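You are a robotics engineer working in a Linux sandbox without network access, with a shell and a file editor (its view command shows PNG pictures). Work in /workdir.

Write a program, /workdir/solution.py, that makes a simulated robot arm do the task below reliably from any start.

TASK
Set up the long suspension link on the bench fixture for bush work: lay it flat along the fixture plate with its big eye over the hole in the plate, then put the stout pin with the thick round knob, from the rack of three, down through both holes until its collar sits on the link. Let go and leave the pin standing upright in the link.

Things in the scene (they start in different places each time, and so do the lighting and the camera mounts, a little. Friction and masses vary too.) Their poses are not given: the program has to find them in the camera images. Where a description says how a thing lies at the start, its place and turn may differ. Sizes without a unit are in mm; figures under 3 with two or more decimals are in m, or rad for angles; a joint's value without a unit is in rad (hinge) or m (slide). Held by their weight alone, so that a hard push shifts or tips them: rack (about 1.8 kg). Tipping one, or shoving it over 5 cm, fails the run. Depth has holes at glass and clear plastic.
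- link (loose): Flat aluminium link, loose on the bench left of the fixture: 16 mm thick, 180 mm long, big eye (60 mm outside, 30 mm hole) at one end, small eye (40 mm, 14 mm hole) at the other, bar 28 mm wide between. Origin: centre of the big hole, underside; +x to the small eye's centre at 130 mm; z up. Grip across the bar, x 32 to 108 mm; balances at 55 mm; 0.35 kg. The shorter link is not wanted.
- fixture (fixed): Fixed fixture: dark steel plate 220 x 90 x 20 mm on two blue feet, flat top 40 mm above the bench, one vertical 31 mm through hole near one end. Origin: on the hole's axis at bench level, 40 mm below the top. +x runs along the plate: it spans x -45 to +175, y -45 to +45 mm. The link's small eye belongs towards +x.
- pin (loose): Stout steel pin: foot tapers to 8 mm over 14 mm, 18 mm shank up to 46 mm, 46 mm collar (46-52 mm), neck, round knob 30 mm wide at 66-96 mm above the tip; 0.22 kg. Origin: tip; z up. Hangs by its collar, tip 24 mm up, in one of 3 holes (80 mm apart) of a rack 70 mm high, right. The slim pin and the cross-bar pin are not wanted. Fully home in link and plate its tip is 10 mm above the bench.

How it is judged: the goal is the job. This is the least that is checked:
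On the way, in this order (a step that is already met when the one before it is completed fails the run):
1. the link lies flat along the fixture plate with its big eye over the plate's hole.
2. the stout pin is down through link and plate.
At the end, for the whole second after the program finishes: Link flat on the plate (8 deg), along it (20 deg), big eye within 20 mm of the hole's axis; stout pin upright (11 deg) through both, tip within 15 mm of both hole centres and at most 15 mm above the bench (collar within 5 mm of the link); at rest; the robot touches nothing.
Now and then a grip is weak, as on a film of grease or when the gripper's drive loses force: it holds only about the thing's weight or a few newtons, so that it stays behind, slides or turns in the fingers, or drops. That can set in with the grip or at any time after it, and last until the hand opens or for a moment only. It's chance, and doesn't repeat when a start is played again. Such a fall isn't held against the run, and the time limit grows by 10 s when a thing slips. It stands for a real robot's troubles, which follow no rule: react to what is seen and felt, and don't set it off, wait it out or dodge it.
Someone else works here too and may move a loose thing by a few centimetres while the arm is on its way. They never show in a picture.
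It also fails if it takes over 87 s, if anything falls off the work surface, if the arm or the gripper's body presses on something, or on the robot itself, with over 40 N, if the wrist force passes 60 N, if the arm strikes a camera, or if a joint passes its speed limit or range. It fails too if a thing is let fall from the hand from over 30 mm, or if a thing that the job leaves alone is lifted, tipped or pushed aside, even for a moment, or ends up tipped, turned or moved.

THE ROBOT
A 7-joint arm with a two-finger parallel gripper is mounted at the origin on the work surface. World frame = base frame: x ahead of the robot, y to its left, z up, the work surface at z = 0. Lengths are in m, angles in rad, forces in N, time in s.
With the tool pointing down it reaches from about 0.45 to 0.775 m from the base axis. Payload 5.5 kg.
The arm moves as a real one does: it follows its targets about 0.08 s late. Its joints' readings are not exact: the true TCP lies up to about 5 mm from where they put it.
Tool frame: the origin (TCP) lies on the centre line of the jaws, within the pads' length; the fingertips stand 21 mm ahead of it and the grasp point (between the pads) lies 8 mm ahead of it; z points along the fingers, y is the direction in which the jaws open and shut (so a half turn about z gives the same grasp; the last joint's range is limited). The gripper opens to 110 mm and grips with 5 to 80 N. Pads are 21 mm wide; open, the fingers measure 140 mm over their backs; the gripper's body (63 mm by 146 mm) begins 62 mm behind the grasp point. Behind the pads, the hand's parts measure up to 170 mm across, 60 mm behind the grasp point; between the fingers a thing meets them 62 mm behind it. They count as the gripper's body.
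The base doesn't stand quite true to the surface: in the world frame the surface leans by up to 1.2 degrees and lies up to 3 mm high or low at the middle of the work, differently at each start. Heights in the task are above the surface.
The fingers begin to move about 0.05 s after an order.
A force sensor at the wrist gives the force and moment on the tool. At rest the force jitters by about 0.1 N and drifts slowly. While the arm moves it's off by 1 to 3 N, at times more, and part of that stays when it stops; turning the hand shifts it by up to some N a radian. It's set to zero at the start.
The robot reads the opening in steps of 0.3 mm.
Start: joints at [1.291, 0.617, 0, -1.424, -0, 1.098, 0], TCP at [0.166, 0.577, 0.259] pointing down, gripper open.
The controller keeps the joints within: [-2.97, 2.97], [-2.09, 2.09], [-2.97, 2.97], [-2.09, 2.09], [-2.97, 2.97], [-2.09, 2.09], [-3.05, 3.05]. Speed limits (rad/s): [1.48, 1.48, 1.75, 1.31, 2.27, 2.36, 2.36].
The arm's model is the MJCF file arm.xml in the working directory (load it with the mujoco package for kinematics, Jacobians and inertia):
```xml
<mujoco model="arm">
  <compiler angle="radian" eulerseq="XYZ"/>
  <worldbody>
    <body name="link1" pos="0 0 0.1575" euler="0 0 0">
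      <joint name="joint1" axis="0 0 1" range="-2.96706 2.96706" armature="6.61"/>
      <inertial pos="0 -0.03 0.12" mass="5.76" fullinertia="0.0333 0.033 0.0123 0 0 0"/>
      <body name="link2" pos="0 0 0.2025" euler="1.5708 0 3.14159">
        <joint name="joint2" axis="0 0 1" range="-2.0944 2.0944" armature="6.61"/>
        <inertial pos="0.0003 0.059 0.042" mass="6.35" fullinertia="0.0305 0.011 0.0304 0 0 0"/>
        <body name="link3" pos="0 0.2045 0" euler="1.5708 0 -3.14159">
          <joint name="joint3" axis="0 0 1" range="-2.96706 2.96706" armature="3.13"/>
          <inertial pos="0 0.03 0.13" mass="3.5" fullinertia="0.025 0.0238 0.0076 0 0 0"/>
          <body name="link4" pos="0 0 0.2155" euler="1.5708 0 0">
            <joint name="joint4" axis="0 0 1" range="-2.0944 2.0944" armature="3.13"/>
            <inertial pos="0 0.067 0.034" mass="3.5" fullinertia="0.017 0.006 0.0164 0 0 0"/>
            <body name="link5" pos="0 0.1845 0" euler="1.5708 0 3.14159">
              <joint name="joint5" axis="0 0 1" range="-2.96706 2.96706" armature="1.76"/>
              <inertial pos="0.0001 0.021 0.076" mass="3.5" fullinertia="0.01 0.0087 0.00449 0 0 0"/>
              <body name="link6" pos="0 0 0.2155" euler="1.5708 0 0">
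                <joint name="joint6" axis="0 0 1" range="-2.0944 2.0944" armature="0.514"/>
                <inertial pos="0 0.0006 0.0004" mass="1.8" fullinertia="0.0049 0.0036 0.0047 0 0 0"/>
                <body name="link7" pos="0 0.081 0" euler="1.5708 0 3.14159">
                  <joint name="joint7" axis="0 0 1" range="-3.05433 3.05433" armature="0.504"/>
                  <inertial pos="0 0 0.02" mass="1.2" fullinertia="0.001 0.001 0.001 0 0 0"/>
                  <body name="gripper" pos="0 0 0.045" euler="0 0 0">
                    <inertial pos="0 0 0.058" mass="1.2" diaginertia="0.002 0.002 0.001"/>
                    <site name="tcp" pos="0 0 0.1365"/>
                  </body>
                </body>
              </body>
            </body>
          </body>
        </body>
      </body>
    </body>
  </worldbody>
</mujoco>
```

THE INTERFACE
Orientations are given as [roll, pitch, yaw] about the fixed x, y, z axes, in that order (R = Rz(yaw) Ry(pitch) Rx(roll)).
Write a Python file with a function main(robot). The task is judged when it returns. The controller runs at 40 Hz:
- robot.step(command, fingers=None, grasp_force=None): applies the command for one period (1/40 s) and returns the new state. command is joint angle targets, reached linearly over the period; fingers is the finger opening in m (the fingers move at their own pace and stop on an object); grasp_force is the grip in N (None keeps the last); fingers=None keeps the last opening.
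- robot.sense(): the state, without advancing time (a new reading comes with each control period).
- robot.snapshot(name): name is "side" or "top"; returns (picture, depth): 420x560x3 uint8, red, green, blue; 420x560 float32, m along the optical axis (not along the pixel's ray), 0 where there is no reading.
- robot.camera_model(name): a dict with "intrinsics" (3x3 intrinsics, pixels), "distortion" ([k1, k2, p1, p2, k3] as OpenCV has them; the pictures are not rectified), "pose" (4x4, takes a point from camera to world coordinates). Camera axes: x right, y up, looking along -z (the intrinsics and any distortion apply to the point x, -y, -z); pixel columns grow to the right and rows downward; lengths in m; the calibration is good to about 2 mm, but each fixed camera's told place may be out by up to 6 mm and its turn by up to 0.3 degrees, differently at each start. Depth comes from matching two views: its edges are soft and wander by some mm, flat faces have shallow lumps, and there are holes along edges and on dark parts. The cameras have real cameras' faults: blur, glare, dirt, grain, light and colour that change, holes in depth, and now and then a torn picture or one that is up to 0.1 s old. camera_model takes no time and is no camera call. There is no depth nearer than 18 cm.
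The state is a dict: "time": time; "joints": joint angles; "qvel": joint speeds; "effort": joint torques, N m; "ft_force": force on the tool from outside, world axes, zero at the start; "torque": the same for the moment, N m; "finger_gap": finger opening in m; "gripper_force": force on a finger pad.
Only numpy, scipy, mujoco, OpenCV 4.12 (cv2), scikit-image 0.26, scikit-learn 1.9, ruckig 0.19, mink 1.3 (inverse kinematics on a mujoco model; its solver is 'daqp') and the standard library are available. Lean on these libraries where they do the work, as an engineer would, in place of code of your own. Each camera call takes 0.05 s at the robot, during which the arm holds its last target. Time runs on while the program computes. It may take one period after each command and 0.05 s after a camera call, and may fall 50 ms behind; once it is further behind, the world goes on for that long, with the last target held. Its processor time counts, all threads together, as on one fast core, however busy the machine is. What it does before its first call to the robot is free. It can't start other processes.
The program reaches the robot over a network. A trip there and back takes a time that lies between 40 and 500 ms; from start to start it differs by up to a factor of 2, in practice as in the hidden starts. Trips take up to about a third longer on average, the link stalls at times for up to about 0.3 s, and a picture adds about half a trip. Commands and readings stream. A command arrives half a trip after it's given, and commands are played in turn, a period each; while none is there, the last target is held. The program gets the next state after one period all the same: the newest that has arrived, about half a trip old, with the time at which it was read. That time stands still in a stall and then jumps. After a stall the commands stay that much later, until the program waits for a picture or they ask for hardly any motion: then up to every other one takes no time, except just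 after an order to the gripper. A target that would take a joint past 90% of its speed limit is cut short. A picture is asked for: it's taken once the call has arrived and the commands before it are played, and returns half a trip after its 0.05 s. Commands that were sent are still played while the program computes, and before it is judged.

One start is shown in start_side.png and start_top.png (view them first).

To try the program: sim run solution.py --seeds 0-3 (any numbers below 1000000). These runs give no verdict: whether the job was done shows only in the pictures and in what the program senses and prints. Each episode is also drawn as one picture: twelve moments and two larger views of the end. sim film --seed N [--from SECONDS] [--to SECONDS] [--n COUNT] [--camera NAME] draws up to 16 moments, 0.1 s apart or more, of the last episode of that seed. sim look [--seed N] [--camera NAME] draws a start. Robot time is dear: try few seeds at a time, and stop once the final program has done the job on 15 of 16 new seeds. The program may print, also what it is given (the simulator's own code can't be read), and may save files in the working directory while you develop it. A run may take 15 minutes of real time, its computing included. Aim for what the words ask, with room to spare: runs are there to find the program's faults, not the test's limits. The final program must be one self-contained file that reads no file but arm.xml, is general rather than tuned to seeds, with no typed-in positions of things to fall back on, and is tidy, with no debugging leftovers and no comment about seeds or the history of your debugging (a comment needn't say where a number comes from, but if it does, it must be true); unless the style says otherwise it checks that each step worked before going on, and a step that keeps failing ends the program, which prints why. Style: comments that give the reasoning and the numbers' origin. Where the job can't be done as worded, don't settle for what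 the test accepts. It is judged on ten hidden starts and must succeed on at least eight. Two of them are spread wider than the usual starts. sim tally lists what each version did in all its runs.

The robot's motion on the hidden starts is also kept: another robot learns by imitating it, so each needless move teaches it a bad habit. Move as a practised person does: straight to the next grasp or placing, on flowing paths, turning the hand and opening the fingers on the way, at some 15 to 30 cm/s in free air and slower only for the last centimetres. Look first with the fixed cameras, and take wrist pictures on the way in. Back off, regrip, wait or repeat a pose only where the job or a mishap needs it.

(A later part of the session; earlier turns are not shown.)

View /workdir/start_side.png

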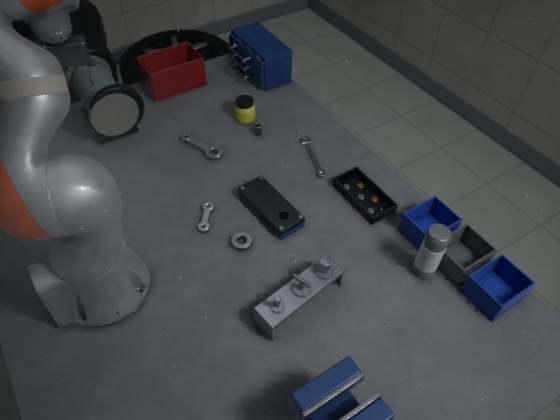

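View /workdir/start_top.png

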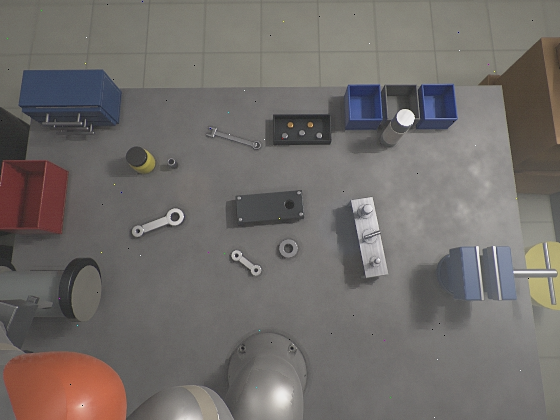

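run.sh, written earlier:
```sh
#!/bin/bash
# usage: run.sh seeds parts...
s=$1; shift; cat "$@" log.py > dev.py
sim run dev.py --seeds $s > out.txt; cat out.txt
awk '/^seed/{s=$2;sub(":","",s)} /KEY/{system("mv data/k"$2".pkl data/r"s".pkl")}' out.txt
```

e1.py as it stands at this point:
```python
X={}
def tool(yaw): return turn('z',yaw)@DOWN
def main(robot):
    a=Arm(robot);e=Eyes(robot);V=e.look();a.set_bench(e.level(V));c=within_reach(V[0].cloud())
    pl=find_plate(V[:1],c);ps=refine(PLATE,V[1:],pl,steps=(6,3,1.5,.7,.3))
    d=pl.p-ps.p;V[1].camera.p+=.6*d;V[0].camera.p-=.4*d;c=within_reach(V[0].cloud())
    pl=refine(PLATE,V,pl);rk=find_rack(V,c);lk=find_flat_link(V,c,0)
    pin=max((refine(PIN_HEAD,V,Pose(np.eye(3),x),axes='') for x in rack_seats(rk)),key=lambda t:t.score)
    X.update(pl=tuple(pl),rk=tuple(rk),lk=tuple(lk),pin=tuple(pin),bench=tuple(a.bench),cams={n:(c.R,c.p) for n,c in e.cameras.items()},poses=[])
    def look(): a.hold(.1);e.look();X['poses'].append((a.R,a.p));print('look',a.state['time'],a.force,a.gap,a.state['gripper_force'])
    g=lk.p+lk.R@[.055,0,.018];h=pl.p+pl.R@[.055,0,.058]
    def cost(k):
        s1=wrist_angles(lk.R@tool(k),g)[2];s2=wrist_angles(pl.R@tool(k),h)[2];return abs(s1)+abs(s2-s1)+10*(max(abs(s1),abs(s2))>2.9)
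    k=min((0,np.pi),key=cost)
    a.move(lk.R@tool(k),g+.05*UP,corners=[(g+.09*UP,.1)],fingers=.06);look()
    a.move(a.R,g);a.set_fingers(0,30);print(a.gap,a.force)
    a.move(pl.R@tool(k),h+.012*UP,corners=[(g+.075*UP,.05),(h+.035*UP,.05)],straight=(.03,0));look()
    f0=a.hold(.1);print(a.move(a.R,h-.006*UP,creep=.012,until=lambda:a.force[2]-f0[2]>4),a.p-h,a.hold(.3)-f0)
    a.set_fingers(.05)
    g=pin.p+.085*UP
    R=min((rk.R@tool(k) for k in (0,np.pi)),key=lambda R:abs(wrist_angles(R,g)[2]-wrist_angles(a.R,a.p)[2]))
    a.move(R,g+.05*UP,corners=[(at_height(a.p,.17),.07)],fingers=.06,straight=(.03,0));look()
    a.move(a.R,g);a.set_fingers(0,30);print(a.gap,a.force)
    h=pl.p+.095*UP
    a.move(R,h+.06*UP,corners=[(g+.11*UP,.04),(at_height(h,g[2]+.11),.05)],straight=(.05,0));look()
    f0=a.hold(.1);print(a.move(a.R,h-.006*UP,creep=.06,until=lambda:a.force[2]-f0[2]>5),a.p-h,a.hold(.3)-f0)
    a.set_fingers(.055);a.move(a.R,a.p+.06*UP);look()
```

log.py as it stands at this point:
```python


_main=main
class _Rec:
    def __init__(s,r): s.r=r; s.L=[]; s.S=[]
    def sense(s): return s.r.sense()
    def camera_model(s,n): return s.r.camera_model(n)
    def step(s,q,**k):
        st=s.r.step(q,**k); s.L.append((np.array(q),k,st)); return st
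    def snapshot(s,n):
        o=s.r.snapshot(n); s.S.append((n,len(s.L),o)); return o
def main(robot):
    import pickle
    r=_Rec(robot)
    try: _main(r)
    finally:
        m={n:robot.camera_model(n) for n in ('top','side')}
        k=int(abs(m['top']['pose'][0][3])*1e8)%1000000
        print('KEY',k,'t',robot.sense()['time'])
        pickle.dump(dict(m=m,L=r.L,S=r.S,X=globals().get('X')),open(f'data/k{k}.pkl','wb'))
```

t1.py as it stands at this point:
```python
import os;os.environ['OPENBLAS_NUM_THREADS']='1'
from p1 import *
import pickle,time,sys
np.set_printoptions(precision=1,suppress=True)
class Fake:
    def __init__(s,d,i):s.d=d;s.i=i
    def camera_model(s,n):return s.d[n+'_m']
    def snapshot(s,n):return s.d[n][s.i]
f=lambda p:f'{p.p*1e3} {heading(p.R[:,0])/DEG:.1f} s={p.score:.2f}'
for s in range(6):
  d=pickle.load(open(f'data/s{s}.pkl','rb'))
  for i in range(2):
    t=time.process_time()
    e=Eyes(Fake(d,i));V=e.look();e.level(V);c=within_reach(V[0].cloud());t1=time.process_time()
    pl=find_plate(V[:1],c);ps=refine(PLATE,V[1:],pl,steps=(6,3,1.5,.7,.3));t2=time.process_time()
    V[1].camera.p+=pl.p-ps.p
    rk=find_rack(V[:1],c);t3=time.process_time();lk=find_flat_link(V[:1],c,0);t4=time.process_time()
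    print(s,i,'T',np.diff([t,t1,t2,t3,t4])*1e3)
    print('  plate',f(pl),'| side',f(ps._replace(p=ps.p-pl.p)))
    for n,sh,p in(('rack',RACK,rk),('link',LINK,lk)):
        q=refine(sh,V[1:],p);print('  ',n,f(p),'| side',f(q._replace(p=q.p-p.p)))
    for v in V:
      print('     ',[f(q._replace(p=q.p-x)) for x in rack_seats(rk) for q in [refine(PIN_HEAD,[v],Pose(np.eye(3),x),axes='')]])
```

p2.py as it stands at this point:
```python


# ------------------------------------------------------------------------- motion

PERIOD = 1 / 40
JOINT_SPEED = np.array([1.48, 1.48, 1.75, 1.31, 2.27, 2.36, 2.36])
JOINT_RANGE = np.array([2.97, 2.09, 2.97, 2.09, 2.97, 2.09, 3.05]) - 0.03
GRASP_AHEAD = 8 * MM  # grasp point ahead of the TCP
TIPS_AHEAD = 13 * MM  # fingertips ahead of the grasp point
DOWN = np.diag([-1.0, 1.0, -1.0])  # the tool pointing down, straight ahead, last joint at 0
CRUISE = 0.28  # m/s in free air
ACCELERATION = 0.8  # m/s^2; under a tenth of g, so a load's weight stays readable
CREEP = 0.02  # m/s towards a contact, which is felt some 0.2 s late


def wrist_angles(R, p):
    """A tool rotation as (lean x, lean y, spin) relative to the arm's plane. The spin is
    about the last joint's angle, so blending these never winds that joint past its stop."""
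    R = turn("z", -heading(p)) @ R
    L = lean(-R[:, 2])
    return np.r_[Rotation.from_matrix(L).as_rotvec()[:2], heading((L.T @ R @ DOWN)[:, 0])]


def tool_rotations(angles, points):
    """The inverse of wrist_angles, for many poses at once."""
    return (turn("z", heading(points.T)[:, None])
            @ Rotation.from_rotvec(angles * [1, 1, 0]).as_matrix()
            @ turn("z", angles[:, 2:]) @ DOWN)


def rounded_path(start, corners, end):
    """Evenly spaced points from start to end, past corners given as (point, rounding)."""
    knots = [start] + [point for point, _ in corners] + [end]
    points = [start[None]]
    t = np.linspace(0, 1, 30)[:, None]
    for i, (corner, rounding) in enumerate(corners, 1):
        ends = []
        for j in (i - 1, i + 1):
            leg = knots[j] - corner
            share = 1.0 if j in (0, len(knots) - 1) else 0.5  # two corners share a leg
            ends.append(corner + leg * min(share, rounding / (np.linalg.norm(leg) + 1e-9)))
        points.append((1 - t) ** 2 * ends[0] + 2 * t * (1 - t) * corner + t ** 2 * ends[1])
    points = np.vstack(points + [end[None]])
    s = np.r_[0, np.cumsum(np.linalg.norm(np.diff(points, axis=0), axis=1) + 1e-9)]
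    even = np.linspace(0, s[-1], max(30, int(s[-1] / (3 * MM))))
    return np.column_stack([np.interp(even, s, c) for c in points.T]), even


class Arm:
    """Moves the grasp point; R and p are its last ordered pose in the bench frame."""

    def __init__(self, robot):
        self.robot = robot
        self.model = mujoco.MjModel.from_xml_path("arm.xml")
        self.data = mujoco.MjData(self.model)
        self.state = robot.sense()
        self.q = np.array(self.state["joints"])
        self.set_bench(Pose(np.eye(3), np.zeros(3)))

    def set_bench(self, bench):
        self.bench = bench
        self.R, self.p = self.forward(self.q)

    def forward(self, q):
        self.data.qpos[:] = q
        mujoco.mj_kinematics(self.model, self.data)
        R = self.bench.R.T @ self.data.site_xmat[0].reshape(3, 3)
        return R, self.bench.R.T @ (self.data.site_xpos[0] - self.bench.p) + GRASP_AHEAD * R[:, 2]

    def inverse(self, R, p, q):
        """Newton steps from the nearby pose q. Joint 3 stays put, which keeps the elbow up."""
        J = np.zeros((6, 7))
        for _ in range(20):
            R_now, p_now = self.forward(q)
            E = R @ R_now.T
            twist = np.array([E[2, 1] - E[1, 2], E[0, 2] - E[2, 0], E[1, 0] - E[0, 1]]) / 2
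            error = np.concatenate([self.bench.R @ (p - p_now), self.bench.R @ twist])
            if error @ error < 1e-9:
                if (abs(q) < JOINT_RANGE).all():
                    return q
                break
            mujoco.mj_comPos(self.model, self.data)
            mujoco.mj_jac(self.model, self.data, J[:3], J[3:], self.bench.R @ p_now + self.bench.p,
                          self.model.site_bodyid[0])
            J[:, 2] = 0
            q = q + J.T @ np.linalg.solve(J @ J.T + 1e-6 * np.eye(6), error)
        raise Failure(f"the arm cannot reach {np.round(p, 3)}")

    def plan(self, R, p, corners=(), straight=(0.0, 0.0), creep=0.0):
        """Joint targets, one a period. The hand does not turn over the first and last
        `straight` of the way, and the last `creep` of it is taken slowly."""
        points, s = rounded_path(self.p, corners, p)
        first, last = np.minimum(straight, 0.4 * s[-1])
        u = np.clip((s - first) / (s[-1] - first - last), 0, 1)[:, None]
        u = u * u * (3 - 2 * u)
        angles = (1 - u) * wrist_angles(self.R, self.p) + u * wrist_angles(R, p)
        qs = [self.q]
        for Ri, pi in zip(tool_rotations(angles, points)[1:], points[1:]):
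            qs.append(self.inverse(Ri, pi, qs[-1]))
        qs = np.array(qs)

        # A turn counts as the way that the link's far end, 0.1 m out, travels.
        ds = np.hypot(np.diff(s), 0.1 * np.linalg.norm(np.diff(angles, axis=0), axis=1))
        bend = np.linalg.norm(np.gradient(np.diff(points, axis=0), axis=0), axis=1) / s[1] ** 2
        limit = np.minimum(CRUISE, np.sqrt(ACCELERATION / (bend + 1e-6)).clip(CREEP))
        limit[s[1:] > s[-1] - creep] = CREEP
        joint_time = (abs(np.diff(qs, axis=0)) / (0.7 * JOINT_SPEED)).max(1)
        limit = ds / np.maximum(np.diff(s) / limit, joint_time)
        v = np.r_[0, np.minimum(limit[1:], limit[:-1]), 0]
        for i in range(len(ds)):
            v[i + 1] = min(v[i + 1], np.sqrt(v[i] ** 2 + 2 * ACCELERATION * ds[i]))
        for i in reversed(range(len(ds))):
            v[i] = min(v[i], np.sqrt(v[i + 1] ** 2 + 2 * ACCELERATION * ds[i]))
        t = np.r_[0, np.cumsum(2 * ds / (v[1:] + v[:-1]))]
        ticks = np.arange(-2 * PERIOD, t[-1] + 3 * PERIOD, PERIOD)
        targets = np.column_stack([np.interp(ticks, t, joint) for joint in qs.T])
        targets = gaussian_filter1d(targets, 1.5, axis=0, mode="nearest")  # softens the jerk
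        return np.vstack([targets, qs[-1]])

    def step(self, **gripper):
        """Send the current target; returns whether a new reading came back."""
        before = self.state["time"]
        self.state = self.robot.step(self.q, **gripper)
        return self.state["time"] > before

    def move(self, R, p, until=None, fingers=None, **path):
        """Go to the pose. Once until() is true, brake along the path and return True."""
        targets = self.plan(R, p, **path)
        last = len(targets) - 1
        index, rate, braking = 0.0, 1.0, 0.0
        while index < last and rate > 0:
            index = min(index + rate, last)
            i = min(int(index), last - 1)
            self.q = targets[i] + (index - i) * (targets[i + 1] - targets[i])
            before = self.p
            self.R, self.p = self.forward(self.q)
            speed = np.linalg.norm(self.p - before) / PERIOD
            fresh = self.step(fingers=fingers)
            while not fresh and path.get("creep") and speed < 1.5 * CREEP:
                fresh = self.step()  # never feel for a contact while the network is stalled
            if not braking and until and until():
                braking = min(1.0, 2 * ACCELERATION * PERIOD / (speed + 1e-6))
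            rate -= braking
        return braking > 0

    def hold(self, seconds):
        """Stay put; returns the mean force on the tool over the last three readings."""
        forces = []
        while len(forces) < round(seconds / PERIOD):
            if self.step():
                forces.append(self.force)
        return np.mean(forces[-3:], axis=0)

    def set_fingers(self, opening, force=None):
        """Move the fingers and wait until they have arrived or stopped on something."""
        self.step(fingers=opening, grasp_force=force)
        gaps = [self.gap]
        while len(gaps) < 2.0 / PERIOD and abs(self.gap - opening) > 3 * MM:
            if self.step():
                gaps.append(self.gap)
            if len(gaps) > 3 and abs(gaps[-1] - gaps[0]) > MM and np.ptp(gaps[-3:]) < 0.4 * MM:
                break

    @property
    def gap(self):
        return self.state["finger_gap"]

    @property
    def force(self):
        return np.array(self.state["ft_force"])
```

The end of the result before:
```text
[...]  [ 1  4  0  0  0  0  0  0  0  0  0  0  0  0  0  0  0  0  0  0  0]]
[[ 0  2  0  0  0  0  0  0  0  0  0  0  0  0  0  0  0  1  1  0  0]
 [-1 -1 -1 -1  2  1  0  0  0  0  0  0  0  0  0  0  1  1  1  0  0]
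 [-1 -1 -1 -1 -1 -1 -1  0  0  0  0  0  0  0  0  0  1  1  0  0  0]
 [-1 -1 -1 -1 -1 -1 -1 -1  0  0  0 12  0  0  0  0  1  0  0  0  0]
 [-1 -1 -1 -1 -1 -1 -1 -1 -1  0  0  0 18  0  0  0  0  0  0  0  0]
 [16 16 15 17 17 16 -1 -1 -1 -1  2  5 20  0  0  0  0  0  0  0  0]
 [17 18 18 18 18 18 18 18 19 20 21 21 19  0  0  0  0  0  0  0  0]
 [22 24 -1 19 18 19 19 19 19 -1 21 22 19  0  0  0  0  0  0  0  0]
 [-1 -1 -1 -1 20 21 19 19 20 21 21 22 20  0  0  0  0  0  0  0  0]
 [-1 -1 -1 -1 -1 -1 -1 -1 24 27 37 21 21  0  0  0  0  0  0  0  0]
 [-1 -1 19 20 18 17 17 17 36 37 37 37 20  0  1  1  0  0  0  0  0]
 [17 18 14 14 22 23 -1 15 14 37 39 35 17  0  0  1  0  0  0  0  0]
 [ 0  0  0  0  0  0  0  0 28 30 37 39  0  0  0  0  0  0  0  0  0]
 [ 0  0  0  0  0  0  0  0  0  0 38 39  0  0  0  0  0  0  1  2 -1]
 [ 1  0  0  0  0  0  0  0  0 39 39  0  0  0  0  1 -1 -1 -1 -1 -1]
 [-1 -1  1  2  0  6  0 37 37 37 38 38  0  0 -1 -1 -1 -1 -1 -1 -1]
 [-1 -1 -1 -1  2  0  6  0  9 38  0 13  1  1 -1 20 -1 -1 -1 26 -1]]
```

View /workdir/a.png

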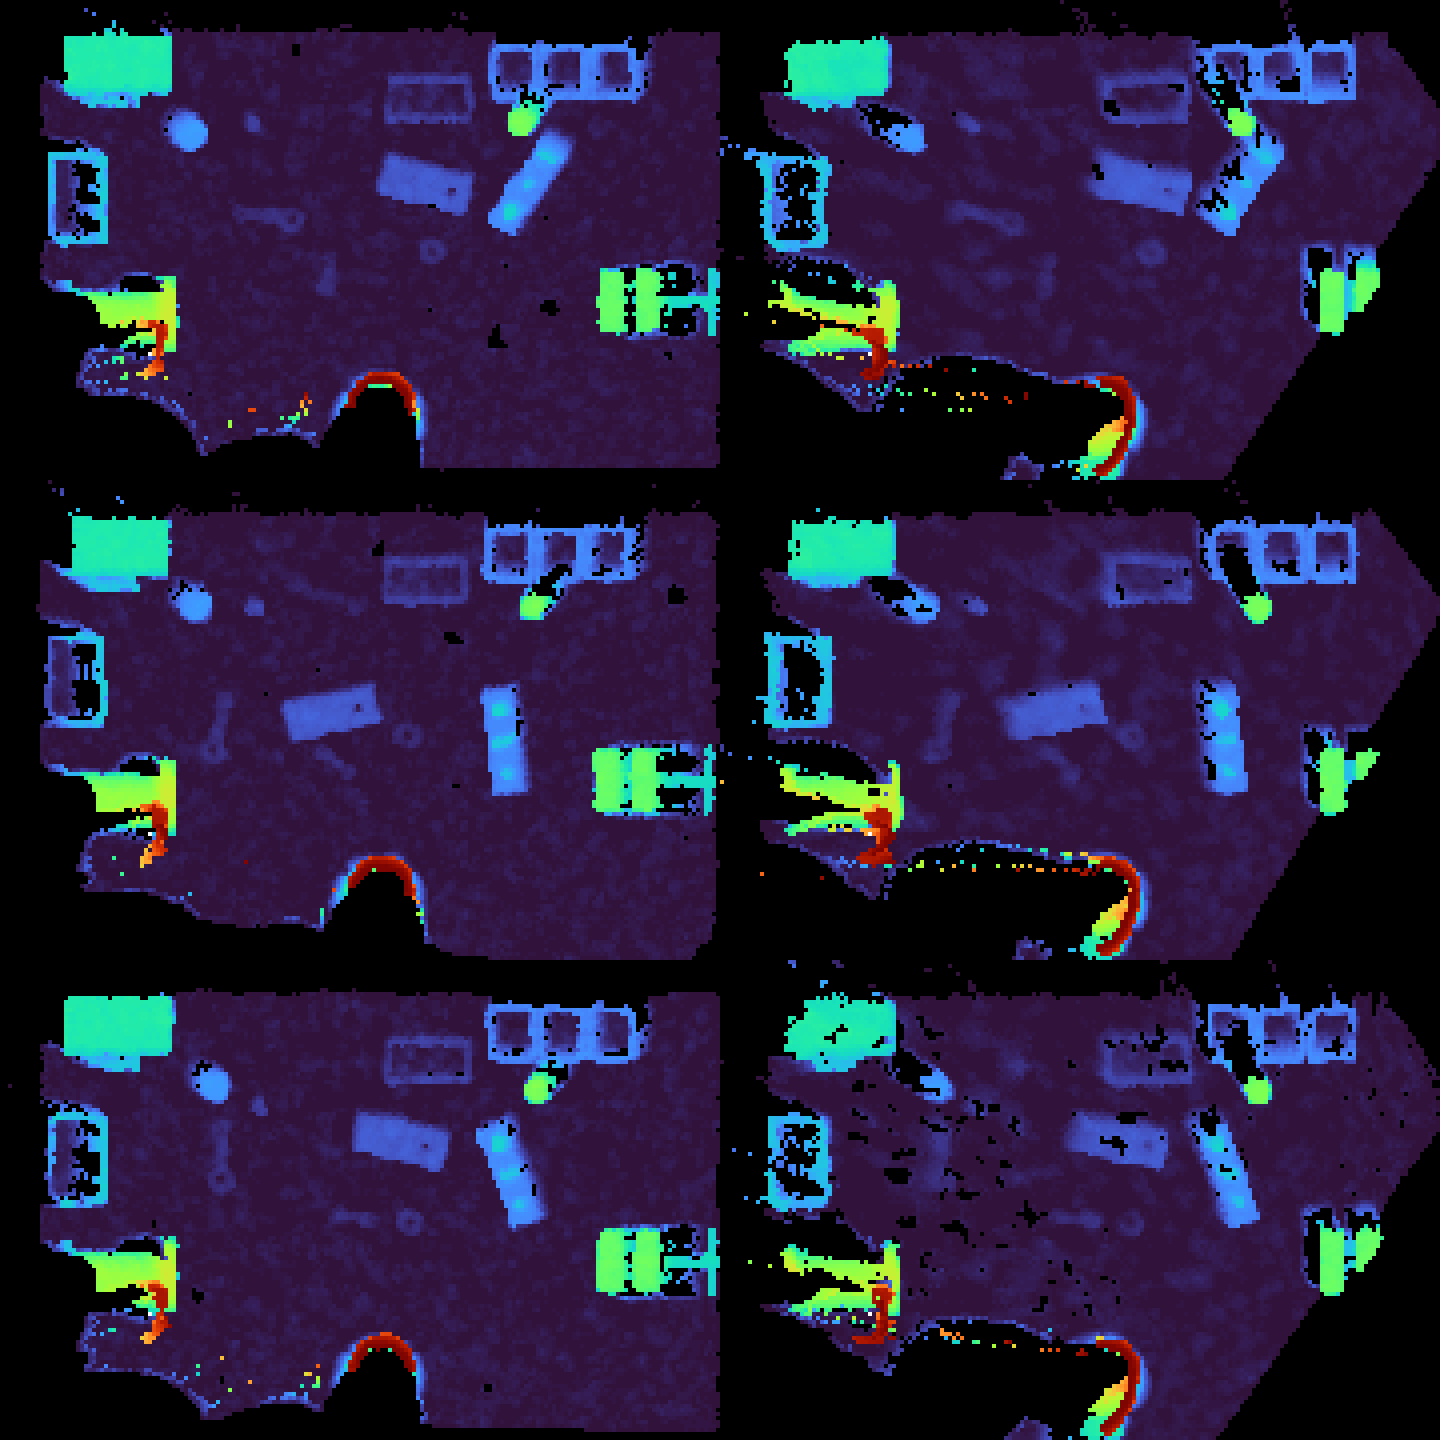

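```bash
cd /workdir; sed -i 's/corners=\[(g+.09\*UP,.1)\]/corners=[(a.p+.03*UP,.05),(at_height(g,.28),.12)]/' e1.py; ./run.sh 1-4 p1.py p2.py e1.py
```

```text
seed 1: stopped at 8.19 s: the force at the wrist passed 60 N (8.19 s, 0.25 s of it while the program computed)
  peaks (forces smoothed over 0.04 s; joint_speed as a share of its limit): {'wrist_N': 60.51, 'joint_speed': 0.7}
  printed:
    look 3.0917 [-8.08741821  1.31273718 -1.07465086] 0.059891999999999994 0.0
    0.027875999999999998 [-8.22219276  0.923952    0.73733218]
    look 7.1 [ 1.64278365  2.08929676 -4.70091173] 0.0276 29.994826912879944
seed 2: stopped at 9.26 s: the force at the wrist passed 60 N (9.26 s, 0.24 s of it while the program computed)
  peaks (forces smoothed over 0.04 s; joint_speed as a share of its limit): {'wrist_N': 60.03, 'joint_speed': 0.54}; upsets: ['link was moved 19 mm at 2.8 s']
  printed:
    look 3.5 [-0.9158564  -1.16543124 -0.6550491 ] 0.059891999999999994 0.0
    0.027875999999999998 [-0.97096207 -0.9770263  -0.21750167]
    look 7.7667 [-0.28142584  0.04257333 -4.68457809] 0.027875999999999998 29.983524978160858
seed 3: stopped at 8.75 s: the force at the wrist passed 60 N (8.75 s, 0.24 s of it while the program computed)
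  peaks (forces smoothed over 0.04 s; joint_speed as a share of its limit): {'wrist_N': 60.11, 'joint_speed': 0.7}; upsets: ['link was moved 25 mm at 2.0 s']
  printed:
    look 3.5333 [-0.79510628 -2.9741468  -0.83457321] 0.059891999999999994 0.0
    0.028152 [-1.3855584  -3.09335394  0.13673215]
    look 7.4917 [-0.41451033  0.00567658 -3.98462321] 0.028152 29.495940506458282
seed 4: stopped at 8.79 s: the force at the wrist passed 60 N (8.79 s, 0.23 s of it while the program computed)
  peaks (forces smoothed over 0.04 s; joint_speed as a share of its limit): {'wrist_N': 64.39, 'joint_speed': 0.7}
  printed:
    look 3.375 [ 0.90998615  5.61088555 -0.11322231] 0.059891999999999994 0.0
    0.027875999999999998 [0.15752621 5.20577106 0.06448303]
    look 7.4583 [ 0.49862284 -1.79779892 -2.83471009] 0.027875999999999998 29.94636297225952
seed 1 drawn, picture: /workdir/pics/film_13_1.png
seed 2 drawn, picture: /workdir/pics/film_13_2.png
seed 3 drawn, picture: /workdir/pics/film_13_3.png
seed 4 drawn, picture: /workdir/pics/film_13_4.png
4 run
```

```bash
cd /workdir; cat > log.py <<'E'


_main=main
import pickle as _pk
class _Rec:
    def __init__(s,r):
        s.r=r; m={n:r.camera_model(n) for n in ('top','side')}
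        k=int(abs(m['top']['pose'][0][3])*1e8)%1000000
        print('KEY',k); s.f=open(f'data/k{k}.pkl','wb'); s.w('m',m,r.sense())
    def w(s,*a): _pk.dump(a,s.f); s.f.flush()
    def sense(s): return s.r.sense()
    def camera_model(s,n): return s.r.camera_model(n)
    def step(s,q,**k):
        st=s.r.step(q,**k); s.w('step',np.array(q),k,st); return st
    def snapshot(s,n):
        o=s.r.snapshot(n); s.w('snap',n,o,globals().get('X')); return o
def main(robot):
    _main(_Rec(robot))
E
cat > rd.py <<'E'
import os;os.environ['OPENBLAS_NUM_THREADS']='1'
import pickle,numpy as np
np.set_printoptions(precision=1,suppress=True,linewidth=170)
def load(s):
    f=open(f'data/r{s}.pkl','rb');o=[]
    while 1:
        try:o.append(pickle.load(f))
        except Exception:return o
E
cat > tr.py <<'E'
from rd import *
import sys,mujoco
m=mujoco.MjModel.from_xml_path('arm.xml');d=mujoco.MjData(m)
def fk(q): d.qpos[:]=q;mujoco.mj_kinematics(m,d);return d.site_xpos[0]*1e3
t0,t1=map(float,sys.argv[2:4]);n=int(sys.argv[4]) if len(sys.argv)>4 else 1
for i,e in enumerate(load(sys.argv[1])):
    if e[0]=='step' and t0<=e[3]['time']<=t1 and i%n==0:
        s=e[3];print(f"{s['time']:.3f}",fk(e[1]),fk(s['joints'])-fk(e[1]),'F',s['ft_force'],'M',s['torque']*100,f"{s['finger_gap']*1e3:.1f} {s['gripper_force']:.1f}",{k:v for k,v in e[2].items() if v is not None} or '')
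E
sed -i 's/^CREEP = 0.02/CREEP = 0.008/' p2.py
sed -i 's/f0=a.hold(.1);/a.step(grasp_force=10);f0=a.hold(.1);/; s/f0\[2\]>4/f0[2]>2.5/; s/creep=.06/creep=.015/' e1.py
./run.sh 1 p1.py p2.py e1.py;./run.sh 4-5 p1.py p2.py e1.py; python tr.py 1 2.5 10.5 2
```

```text
seed 1: ran (20.18 s, 0.21 s of it while the program computed)
  peaks (forces smoothed over 0.04 s; joint_speed as a share of its limit): {'wrist_N': 21.17, 'joint_speed': 0.7}
  printed:
    KEY 716876
    look 3.05 [-7.89286396  0.83253835 -0.9486205 ] 0.059891999999999994 0.0
    0.027875999999999998 [-8.13253197  0.87994223  0.80895774]
    look 7.0583 [ 2.07307768  1.85269074 -5.05369774] 0.027875999999999998 29.961791038513184
    True [-2.73249472e-06 -6.25131683e-07 -1.12215645e-03] [-4.37583651 -0.61894832 24.05736303]
    look 11.8167 [-6.20991581 -1.28516092  0.03207294] 0.059891999999999994 0.0
    0.029532 [-6.08187961 -1.76673228  0.34311546]
    look 15.875 [-6.599598   -0.5334937  -3.20354021] 0.029532 29.961083829402924
    True [2.05138959e-07 2.79464959e-08 1.34736049e-02] [ 0.23585374  0.20855934 -0.20721885]
    look 18.3667 [-6.01029711 -0.45667542  1.17201759] 0.054924 0.0
seed 1 drawn, picture: /workdir/pics/film_14_1.png
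1 run
seed 4: ran (20.27 s, 0.24 s of it while the program computed)
  peaks (forces smoothed over 0.04 s; joint_speed as a share of its limit): {'wrist_N': 37.44, 'joint_speed': 0.7}
  printed:
    KEY 854943
    look 3.3917 [ 0.96435598  5.4623964  -0.33667998] 0.059891999999999994 0.0
    0.027875999999999998 [0.38417582 5.0227346  0.1202294 ]
    look 7.4833 [ 0.20966941 -2.20515991 -3.39492561] 0.027875999999999998 29.94648814201355
    True [-2.41468805e-06  2.57824950e-07 -7.22388599e-04] [-6.83480204  1.1097128  25.07330973]
    look 11.5167 [-0.2698888   3.66962671 -0.20325748] 0.059891999999999994 0.0
    0.029532 [0.21228661 2.82960192 5.62505038]
    look 14.7667 [-0.25462311  3.58500957 -2.41033976] 0.029532 29.882540921971668
    True [-4.16928793e-06  8.41206215e-07 -1.74422739e-03] [-5.6554284   0.14446131 24.24056273]
    look 18.5917 [-0.70709692  3.76179657  0.42328174] 0.054924 0.0
seed 5: ran (21.02 s, 0.22 s of it while the program computed)
  peaks (forces smoothed over 0.04 s; joint_speed as a share of its limit): {'wrist_N': 20.27, 'joint_speed': 0.53}
  printed:
    KEY 215061
    look 3.1 [ 1.84250597  0.01450012 -0.73689376] 0.059891999999999994 0.0
    0.027875999999999998 [ 1.87588127 -0.00758375 -0.24345712]
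    look 7.0333 [-0.03110264 -0.76366857 -5.0348336 ] 0.027875999999999998 29.997478723526
    True [-2.10232764e-06 -1.73504334e-07 -9.22584553e-04] [-4.24834415 -0.50744176 23.60092843]
    look 11.5583 [ 4.03737482 -2.74993444  0.02214768] 0.059891999999999994 0.0
    0.029532 [ 4.32690102 -2.36482119 -0.02316394]
    look 15.3417 [ 4.68822246 -1.98149686 -3.62241443] 0.029532 29.993807673454285
    True [-3.82329770e-06  1.11744594e-08 -1.74436106e-03] [-3.8606336  -0.95105664 21.9784385 ]
    look 19.2583 [ 4.63003506 -2.41740248  1.06420361] 0.054924 0.0
seed 4 drawn, picture: /workdir/pics/film_16_4.png
seed 5 drawn, picture: /workdir/pics/film_16_5.png
2 run
2.500 [429.7 398.7 129.4] [ 0.4  0.5 55.5] F [-6.   0.9  0.4] M [-2.4 -3.2  3.3] 59.9 0.0 {'fingers': 0.06}
2.550 [429.5 398.7 116.6] [ 0.9  0.1 54.3] F [-7.3  1.  -0.7] M [-0.4 -0.3  3.9] 59.9 0.0 {'fingers': 0.06}
2.600 [429.3 398.7 105.6] [ 1.   0.  51.4] F [-8.1  1.6  0.7] M [-0.5 -0.2  4.2] 59.9 0.0 {'fingers': 0.06}
2.650 [429.1 398.7  96.5] [ 1.   0.1 46.5] F [-7.3  1.3  0.8] M [0.  0.4 4.1] 59.9 0.0 {'fingers': 0.06}
2.700 [429.  398.7  89.4] [ 0.8  0.1 40. ] F [-7.7  0.1  0.2] M [1.2 0.8 4.3] 59.9 0.0 {'fingers': 0.06}
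2.750 [428.9 398.7  84.5] [ 0.6  0.  32.4] F [-8.   0.7  0. ] M [0.1 0.7 4.5] 59.9 0.0 {'fingers': 0.06}
2.800 [428.8 398.7  81.6] [ 0.4 -0.  24.4] F [-8.2  0.8 -0.6] M [-0.5 -0.3  4.4] 59.9 0.0 {'fingers': 0.06}
2.850 [428.8 398.7  80.1] [ 0.2 -0.1 16.8] F [-7.5  0.9 -1.6] M [0.6 1.2 5.1] 59.9 0.0 {'fingers': 0.06}
2.900 [428.8 398.7  79.5] [ 0.  -0.1 10.3] F [-8.5  1.4 -1.8] M [0.2 0.3 5.2] 59.9 0.0 {'fingers': 0.06}
2.950 [428.8 398.7  79.5] [-0.1 -0.1  5.4] F [-8.8  0.9 -1.6] M [0.1 1.2 4.7] 59.9 0.0 {'fingers': 0.06}
3.000 [428.8 398.7  79.5] [-0.1 -0.1  2.4] F [-8.5  0.9 -1.2] M [0.8 1.7 5.6] 59.9 0.0 
3.050 [428.8 398.7  79.5] [-0.1 -0.1  0.7] F [-7.9  0.8 -0.9] M [0.6 1.  5.6] 59.9 0.0 
3.558 [428.8 398.7  79.1] [0.  0.  0.4] F [-7.8  1.2  0.2] M [-0.1  1.   4.4] 59.9 0.0 
3.608 [428.7 398.7  77.8] [ 0.  -0.   1.7] F [-7.9  1.4  0.3] M [0.7 0.9 5.1] 59.9 0.0 
3.658 [428.7 398.7  74.8] [ 0.1 -0.   4.6] F [-8.   1.2  0.3] M [0.8 1.4 5.1] 59.9 0.0 
3.708 [428.6 398.7  69.9] [ 0.2 -0.   9.4] F [-7.8  1.3  0.4] M [-0.   1.   4.7] 59.9 0.0 
3.758 [428.5 398.7  63. ] [ 0.3  0.  15.8] F [-7.7  1.4  0.2] M [1.1 0.2 4.7] 59.9 0.0 
3.808 [428.4 398.7  54.5] [ 0.4  0.  22.8] F [-8.   1.2  1.6] M [0.4 1.1 4.3] 59.9 0.0 
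3.858 [428.2 398.7  46. ] [ 0.6  0.1 28.3] F [-8.1  1.3  1.7] M [1.1 1.3 5.1] 59.9 0.0 
3.908 [428.1 398.7  39.1] [ 0.7  0.1 30.3] F [-8.9  1.2  1.7] M [1.1 1.1 4.9] 59.9 0.0 
3.958 [428.  398.7  34.1] [ 0.7  0.1 28.4] F [-8.6  1.3  0.2] M [0.6 0.3 4.8] 59.9 0.0 
4.008 [427.9 398.7  31.2] [ 0.6  0.1 23.2] F [-8.4  1.8 -0.6] M [1.2 0.6 5.5] 59.9 0.0 
4.058 [427.9 398.7  29.9] [ 0.3  0.  16.4] F [-7.4  1.7 -1. ] M [0.5 1.  4.7] 59.9 0.0 
4.108 [427.9 398.7  29.5] [ 0.1 -0.1 10. ] F [-7.6  1.3 -1.9] M [0.5 0.8 5. ] 59.9 0.0 
4.158 [427.9 398.7  29.5] [-0.  -0.1  5.2] F [-7.8  1.2 -1.4] M [-0.   0.7  5.1] 59.9 0.0 
4.208 [427.9 398.7  29.5] [-0.1 -0.1  2.1] F [-7.7  0.8 -1.4] M [0.3 1.2 5.2] 59.9 0.0 
4.258 [427.9 398.7  29.5] [-0.1 -0.1  0.6] F [-7.9  0.8 -0.8] M [0.4 1.1 4.8] 59.9 0.0 
4.308 [427.9 398.7  29.5] [-0.1 -0.1  0.1] F [-7.8  1.1 -0.3] M [0.6 0.6 4.9] 59.9 0.0 
4.358 [427.9 398.7  29.5] [-0.1 -0.  -0. ] F [-8.   1.3  0.1] M [0.7 0.8 5.4] 56.9 0.0 
4.408 [427.9 398.7  29.5] [-0. -0. -0.] F [-8.1  1.2  0.3] M [0.5 1.  5.2] 43.1 0.0 
4.458 [427.9 398.7  29.5] [0.  0.1 0. ] F [-10.3  -2.4   4.7] M [-14.   -1.1  -2.6] 27.9 30.0 
4.508 [427.9 398.7  29.5] [ 0. -0.  0.] F [-8.1  0.9  0.8] M [0.3 1.9 4.8] 27.9 30.0 
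4.558 [427.9 398.7  30. ] [-0.  -0.  -0.5] F [-8.3  1.   0.7] M [0.6 3.4 4.8] 27.9 30.0 
4.608 [427.9 398.7  31.5] [-0.  0. -2.] F [-8.3  0.9  0.6] M [-0.2  2.8  5.5] 27.9 30.0 
4.658 [428.  398.7  34.3] [-0.1 -0.  -4.8] F [-8.2  0.8  0.5] M [-0.4  3.3  5.7] 27.9 30.0 
4.708 [428.1 398.7  39.1] [-0.2 -0.  -9.5] F [-7.9  0.9 -4. ] M [1.1 0.3 5.1] 27.9 30.0 
4.758 [428.2 398.7  46.1] [ -0.4  -0.1 -15.9] F [-7.9  0.9 -4.4] M [1.6 2.6 4.6] 27.9 30.0 
4.808 [428.4 398.5  55. ] [ -0.6   0.  -23.3] F [-8.   1.2 -4.7] M [1.9 2.3 5. ] 27.9 30.0 
4.858 [428.7 397.6  65.3] [ -0.9   0.9 -30.6] F [-7.8  1.4 -5.4] M [0.9 2.8 5.2] 27.9 30.0 
4.908 [429.2 395.3  75.3] [ -1.4   3.1 -35.8] F [-8.3  1.  -6. ] M [1.2 3.2 5.4] 27.9 30.0 
4.958 [429.9 391.7  83.8] [ -1.9   6.8 -37.4] F [-9.   0.4 -5.8] M [2.6 2.4 5.3] 27.9 30.0 
5.008 [430.7 386.7  90.7] [ -2.6  11.5 -35.5] F [-8.8  1.6 -4.4] M [6.6 4.1 4.2] 27.9 30.0 
5.058 [431.7 380.3  96.1] [ -3.1  16.9 -30.9] F [-9.4  2.6 -3.3] M [11.5  3.5  3.4] 27.9 30.0 
5.108 [432.9 372.4 100.1] [ -3.7  22.6 -25.2] F [-7.9  2.8 -2. ] M [13.5  3.3  3.7] 27.9 30.0 
5.158 [434.2 363.1 102.7] [ -4.4  28.3 -19.3] F [-8.2  1.5 -1.5] M [13.3  3.4  4. ] 27.9 30.0 
5.208 [435.7 353.  103.9] [ -4.9  33.4 -13.6] F [-7.7  2.7 -2.1] M [12.4  4.2  3.2] 27.9 30.0 
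5.258 [437.1 343.2 104.2] [-5.3 36.8 -8.5] F [-7.9  3.3 -3.7] M [12.8  3.5  2.7] 27.9 30.0 
5.308 [438.4 334.  104.2] [-5.4 38.1 -4.5] F [-8.3  2.  -1.9] M [12.   3.6  2.1] 27.9 30.0 
5.358 [439.6 325.3 104.2] [-5.2 37.6 -1.9] F [-7.3 -0.1 -2. ] M [7.  3.2 1.8] 27.9 30.0 
5.408 [440.7 317.  104.2] [-5.  36.  -0.6] F [-7.7 -0.4 -3.9] M [-0.7  1.4  3.4] 27.9 30.0 
5.458 [441.9 309.1 104.2] [-4.7 34.1 -0.1] F [-6.4 -0.7 -3.1] M [-5.3  0.1  1.6] 27.9 30.0 
5.508 [442.9 301.4 104.1] [-4.5 32.5  0. ] F [-6.1 -0.9 -3.1] M [-5.3  0.5  2.1] 27.9 30.0 
5.558 [444.  293.9 104.1] [-4.4 31.3  0. ] F [-4.2 -1.1 -2.8] M [-5.2  1.1  1.9] 27.9 30.0 
5.608 [445.  286.5 104.1] [-4.3 30.4  0. ] F [-5.5 -0.2 -3.9] M [-3.9  1.   1. ] 27.9 30.0 
5.658 [446.  279.3 104.1] [-4.2 29.7  0. ] F [-4.5 -1.1 -3.8] M [-3.5  0.3  0.9] 27.9 30.0 
5.708 [447.1 272.1 104. ] [-4.1 29.2  0. ] F [-5.5 -1.3 -5.2] M [-2.4  0.3  0.9] 27.9 30.0 
5.758 [448.1 265.  104. ] [-4.1 28.8  0. ] F [-4.9 -0.4 -4. ] M [-3.3  0.2  0.3] 27.9 30.0 
5.808 [449.1 257.9 104. ] [-4.1 28.5  0. ] F [-4.6 -1.3 -4. ] M [-3.1 -0.9 -0.1] 27.9 30.0 
5.858 [450.1 250.7 103.9] [-4.1 28.4  0. ] F [-3.4 -1.3 -3.3] M [-2.5 -1.7  1. ] 27.9 30.0 
5.908 [451.1 243.6 103.9] [-4.  28.4  0. ] F [-4.2 -0.  -4.2] M [-2.1 -1.1 -0.7] 27.9 30.0 
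5.958 [452.1 236.4 103.9] [-4.1 28.4  0. ] F [-3.8 -1.2 -4.5] M [-2.8 -1.5 -0.9] 27.9 30.0 
6.008 [453.1 229.1 103.9] [-4.1 28.6  0. ] F [-2.7 -0.9 -3. ] M [-2.2 -1.5 -0.8] 27.9 30.0 
6.058 [454.2 221.7 103.8] [-4.1 28.9  0. ] F [-1.5 -1.5 -2.4] M [-1.3 -2.3 -0.2] 27.9 30.0 
6.108 [455.2 214.1 103.8] [-4.2 29.3  0. ] F [-1.8  0.6 -3.6] M [-2.3 -2.8 -0.2] 27.9 30.0 
6.158 [456.3 206.3 103.8] [-4.3 29.9  0. ] F [-0.4  0.  -4.2] M [-1.3 -2.  -0.2] 27.9 30.0 
6.208 [457.5 198.3 103.8] [-4.4 30.7  0. ] F [-1.2  0.3 -3. ] M [-0.9 -2.5 -0.3] 27.9 30.0 
6.258 [458.6 189.9 103.7] [-4.5 31.6  0. ] F [-0.2  0.8 -2.6] M [-0.2 -2.3  0.3] 27.9 30.0 
6.308 [459.9 181.  103.7] [-4.7 32.9  0. ] F [ 0.   0.1 -4.2] M [-0.5 -3.4  0.7] 27.9 30.0 
6.358 [461.2 171.5 103.7] [-4.9 34.6  0. ] F [-0.2  1.1 -4. ] M [ 0.4 -3.8  0.8] 27.9 30.0 
6.408 [462.7 161.2 103.6] [-5.3 36.9  0.1] F [ 0.9  1.8 -2.7] M [ 0.4 -3.1  1.1] 27.9 30.0 
6.458 [464.3 149.9 103.4] [-5.7 39.7  0.3] F [ 0.9  1.1 -4.5] M [ 1.9 -3.7  1.3] 27.9 30.0 
6.508 [465.9 138.6 102.6] [-6.  42.2  1. ] F [ 1.2  1.2 -3.9] M [ 3.5 -4.3  1.1] 27.9 30.0 
6.558 [467.3 128.2 101.1] [-6.  43.   2.5] F [ 0.7  3.1 -3.2] M [ 5.9 -4.4  1.9] 27.9 30.0 
6.608 [468.5 119.6  98.6] [-5.7 41.3  4.9] F [ 0.8  2.7 -4.5] M [ 5.3 -4.3  2.2] 27.9 30.0 
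6.658 [469.3 112.9  95.2] [-5.  36.9  8. ] F [ 1.1  1.  -3.4] M [-0.9 -5.3  3.9] 27.9 30.0 
6.708 [469.9 108.2  91.1] [-4.  30.5 11.2] F [ 0.4 -1.  -1.1] M [-8.5 -6.4  4.3] 27.9 30.0 
6.758 [470.2 105.5  86.8] [-2.9 23.  13.9] F [ 2.4  0.3 -2.2] M [-14.6  -8.1   5.1] 27.9 30.0 
6.808 [470.3 104.4  83.5] [-1.8 15.5 14.7] F [ 2.   0.8 -4. ] M [-18.8  -7.2   4.5] 27.9 30.0 
6.858 [470.3 104.1  81.5] [-0.9  9.1 13.4] F [ 2.6  1.2 -3. ] M [-18.9  -9.8   4.7] 27.9 30.0 
6.908 [470.3 104.   80.6] [-0.4  4.5 10.3] F [ 1.6  0.3 -4. ] M [-18.1  -7.7   3.9] 27.9 30.0 
6.958 [470.3 104.   80.4] [-0.2  1.8  6.5] F [ 1.3  1.3 -4.4] M [-15.6  -7.9   4. ] 27.9 30.0 
7.008 [470.3 104.   80.4] [-0.2  0.5  3.3] F [ 1.8  1.3 -5. ] M [-9.7 -6.4  3.4] 27.9 30.0 
7.058 [470.3 104.   80.4] [-0.2  0.   1.3] F [ 2.1  1.9 -5.1] M [-4.3 -5.8  3.9] 27.9 30.0 
7.567 [470.3 104.   80.4] [-0.1 -0.  -0.1] F [ 1.7  2.3 -3.6] M [-1.5 -5.8  3.6] 27.9 30.0 
7.617 [470.3 104.   80.4] [-0.1 -0.  -0.1] F [ 1.7  2.4 -3.7] M [-1.5 -5.7  2.9] 27.9 30.0 
7.667 [470.3 104.   80.3] [-0.1 -0.   0. ] F [ 1.8  2.1 -3.6] M [-3.  -5.5  4.3] 27.9 10.0 
7.717 [470.3 104.   79.7] [-0.1 -0.   0.7] F [ 1.8  2.3 -3.5] M [-1.4 -5.4  3. ] 27.9 10.0 
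7.767 [470.3 104.   78. ] [-0.1 -0.   2.4] F [ 1.8  2.3 -3.6] M [-0.9 -5.7  3.6] 27.9 10.0 
7.817 [470.2 104.   76. ] [ 0.  -0.   4.3] F [ 1.7  2.2 -3.1] M [-0.9 -5.5  2.5] 27.9 10.0 
7.867 [470.2 104.   74.8] [ 0.  -0.   5.2] F [ 1.6  2.3 -2.8] M [-0.7 -4.9  2.9] 27.9 10.0 
7.917 [470.2 104.   74.3] [ 0.1 -0.   4.8] F [ 1.5  2.  -2.4] M [-0.9 -6.4  2.6] 27.9 10.0 
7.967 [470.2 104.   73.9] [ 0.  -0.   3.6] F [ 2.5  2.4 -3.4] M [-1.5 -7.5  3.7] 27.9 10.0 
8.017 [470.2 104.   73.5] [-0.  -0.   2.4] F [ 1.9  2.6 -3.8] M [-1.7 -5.6  3.1] 27.9 10.0 
8.067 [470.2 104.   73.1] [-0.1 -0.   1.7] F [ 1.6  2.8 -4. ] M [-1.7 -6.1  3.6] 27.9 10.0 
8.117 [470.2 104.   72.7] [-0.1 -0.   1.5] F [ 1.9  2.4 -3.5] M [-2.  -5.9  2.8] 27.9 10.0 
8.167 [470.2 104.   72.3] [-0.1 -0.   1.4] F [ 2.1  2.4 -3.5] M [-1.7 -5.1  3.6] 27.9 10.0 
8.217 [470.2 104.   71.9] [-0.1 -0.   1.4] F [ 2.1  2.7 -3.8] M [-1.5 -5.9  2.5] 27.9 10.0 
8.267 [470.1 104.   71.5] [-0.1 -0.   1.4] F [ 1.8  2.4 -3.7] M [-1.8 -5.4  2.9] 27.9 10.0 
8.317 [470.1 104.   71.1] [-0.1 -0.   1.4] F [ 1.7  2.3 -3.5] M [-1.9 -5.9  2.4] 27.9 10.0 
8.367 [470.1 104.   70.7] [-0.1 -0.   1.4] F [ 1.7  2.3 -3.3] M [-1.7 -5.7  3. ] 27.9 10.0 
8.417 [470.1 104.   70.3] [-0.1 -0.   1.5] F [ 2.   2.4 -3.3] M [-1.7 -5.2  3.3] 27.9 10.0 
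8.467 [470.1 104.   69.9] [-0.1 -0.   1.5] F [ 2.   2.3 -3.7] M [-1.9 -5.6  3. ] 27.9 10.0 
8.517 [470.1 104.   69.5] [-0.1 -0.   1.5] F [ 1.6  2.4 -3.4] M [-1.4 -5.9  2.7] 27.9 10.0 
8.567 [470.1 104.   69.1] [-0.1 -0.   1.5] F [ 1.7  2.4 -3.6] M [-2.2 -5.4  3.5] 27.9 10.0 
8.617 [470.1 104.   68.7] [-0.1 -0.   1.5] F [ 1.8  2.6 -3.7] M [-1.3 -5.7  2.7] 27.9 10.0 
8.667 [470.1 104.   68.3] [-0.1 -0.   1.5] F [ 1.6  2.5 -3.6] M [-1.6 -5.9  2.9] 27.9 10.0 
8.717 [470.1 104.   67.9] [-0.1 -0.   1.5] F [ 1.8  2.4 -3.7] M [-1.1 -5.6  3.4] 27.9 10.0 
8.767 [470.1 104.   67.5] [-0.1 -0.   1.5] F [ 2.1  2.4 -3. ] M [-3.1 -8.3  3.2] 27.9 10.0 
8.817 [470.1 104.   67.3] [-0.  -0.   1.4] F [0.9 2.4 4.3] M [-0.8  0.   8.1] 27.9 10.0 
8.867 [470.1 104.   67.3] [0. 0. 1.] F [0.  2.2 7.3] M [-3.9 13.8  8.7] 27.9 10.0 
8.917 [470.1 104.   67.3] [0.  0.  0.8] F [-2.7  1.7 20.1] M [-16.   91.9  10.7] 27.9 10.0 
8.967 [470.1 104.   67.3] [0.  0.  0.5] F [-2.5  1.4 19.8] M [-18.1  91.2  11. ] 27.9 10.0 
9.017 [470.1 104.   67.3] [0.  0.  0.4] F [-2.5  1.5 19.8] M [-17.4  92.5  10.4] 27.9 10.0 
9.067 [470.1 104.   67.3] [0.  0.  0.3] F [-2.9  1.6 20.9] M [-17.8  99.6  10.7] 27.9 10.0 
9.117 [470.1 104.   67.3] [0.  0.  0.3] F [-2.7  1.5 20.6] M [-18.2  99.5  10.7] 27.9 10.0 {'fingers': 0.05}
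9.167 [470.1 104.   67.3] [0.  0.  0.3] F [-2.9  1.4 20.5] M [-18.5  99.5  11. ] 27.9 10.0 
9.217 [470.1 104.   67.3] [0.  0.  0.3] F [-2.7  1.5 20.6] M [-18.1  99.9  10.4] 27.9 10.0 
9.267 [470.1 104.   67.3] [0.  0.  0.3] F [-2.7  1.6 20.6] M [-18.3 100.5  10.7] 27.9 10.0 
9.317 [470.1 104.   67.3] [0.1 0.  0.1] F [ 1.5  2.5 -0.4] M [-0.7 -2.5  3.1] 37.0 0.0 
9.367 [470.1 104.   67.3] [0. 0. 0.] F [1.9 2.4 0. ] M [-0.2 -4.5  2.6] 45.5 0.0 
9.417 [470.1 104.   67.5] [-0.   0.  -0.2] F [ 1.9  2.6 -0. ] M [ 1.2 -5.   2.9] 48.3 0.0 {'fingers': 0.06}
9.467 [470.1 104.   68.4] [-0.   0.  -1.1] F [2.  2.6 0. ] M [ 0.8 -4.2  2.8] 49.4 0.0 {'fingers': 0.06}
9.517 [470.1 104.   70.5] [-0.1 -0.  -3.2] F [1.9 2.5 0.1] M [ 0.9 -4.1  2.4] 49.7 0.0 {'fingers': 0.06}
9.567 [470.2 104.   74.2] [-0.1  0.  -6.9] F [ 2.   2.4 -0.2] M [ 0.3 -4.6  2.3] 50.0 0.0 {'fingers': 0.06}
9.617 [470.3 104.   80.1] [ -0.3   0.  -12.5] F [ 1.8  2.6 -0.5] M [ 0.5 -4.9  2.7] 55.8 0.0 {'fingers': 0.06}
9.667 [470.5 104.   88.1] [ -0.4  -0.  -19.4] F [ 2.2  2.3 -1.2] M [ 0.1 -5.4  3.4] 58.5 0.0 {'fingers': 0.06}
9.717 [470.7 104.   98.1] [ -0.7  -0.  -27.2] F [ 2.1  2.4 -1.5] M [ 0.4 -5.4  2.4] 59.6 0.0 {'fingers': 0.06}
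9.767 [470.9 103.8 110. ] [ -0.9   0.2 -35.1] F [ 2.   2.4 -1.5] M [ 0.6 -5.1  2.4] 59.9 0.0 {'fingers': 0.06}
9.817 [471.1 102.9 122.8] [ -1.    1.1 -42.1] F [ 2.8  2.2 -1.3] M [ 0.6 -4.7  3.6] 59.9 0.0 {'fingers': 0.06}
9.867 [471.4 100.7 135.1] [ -1.    3.3 -46.4] F [ 2.6  2.3 -1.8] M [ 1.6 -5.3  2.5] 59.9 0.0 {'fingers': 0.06}
9.917 [471.6  97.  145.8] [ -1.    6.9 -47.1] F [ 1.7  2.8 -2.1] M [ 1.8 -4.9  3.4] 59.9 0.0 {'fingers': 0.06}
9.967 [471.7  92.  154.8] [ -0.9  11.6 -44.5] F [ 1.4  3.1 -2.1] M [ 5.8 -4.7  3.2] 59.9 0.0 {'fingers': 0.06}
10.017 [471.9  85.7 162.3] [ -0.7  16.9 -39.5] F [ 2.2  4.1 -0.2] M [ 7.2 -4.9  2.7] 59.9 0.0 {'fingers': 0.06}
10.067 [472.1  77.8 168.3] [ -0.6  22.5 -33.5] F [3.  3.6 1. ] M [ 9.2 -4.3  3.6] 59.9 0.0 {'fingers': 0.06}
10.117 [472.2  68.5 172.9] [ -0.5  28.2 -27.5] F [2.4 2.9 2.3] M [ 9.  -4.6  3.2] 59.9 0.0 {'fingers': 0.06}
10.167 [472.3  57.6 176.1] [ -0.4  34.1 -21.6] F [1.6 3.9 2.5] M [ 8.9 -5.1  2.2] 59.9 0.0 {'fingers': 0.06}
10.217 [472.5  45.1 177.8] [ -0.3  40.2 -15.8] F [2.2 2.2 2.5] M [ 9.5 -4.5  2.9] 59.9 0.0 {'fingers': 0.06}
10.267 [472.6  31.5 178.2] [ -0.3  45.9 -10.1] F [2.7 2.3 2.6] M [ 8.9 -4.1  2.7] 59.9 0.0 {'fingers': 0.06}
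10.317 [472.6  17.6 178. ] [-0.2 50.5 -5.3] F [2.8 1.9 1.3] M [ 8.9 -3.7  2.3] 59.9 0.0 {'fingers': 0.06}
10.367 [472.7   3.6 177.6] [-0.1 53.6 -1.8] F [1.8 2.3 2. ] M [ 8.8 -4.5  2.9] 59.9 0.0 {'fingers': 0.06}
10.417 [472.8 -10.4 177.2] [-0.1 55.1  0.3] F [0.7 2.  0.6] M [ 6.7 -4.8  1.8] 59.9 0.0 {'fingers': 0.06}
10.467 [472.9 -24.4 176.8] [-0.1 55.7  1.3] F [1.3 0.8 0.7] M [ 2.8 -4.7  0.7] 59.9 0.0 {'fingers': 0.06}
```

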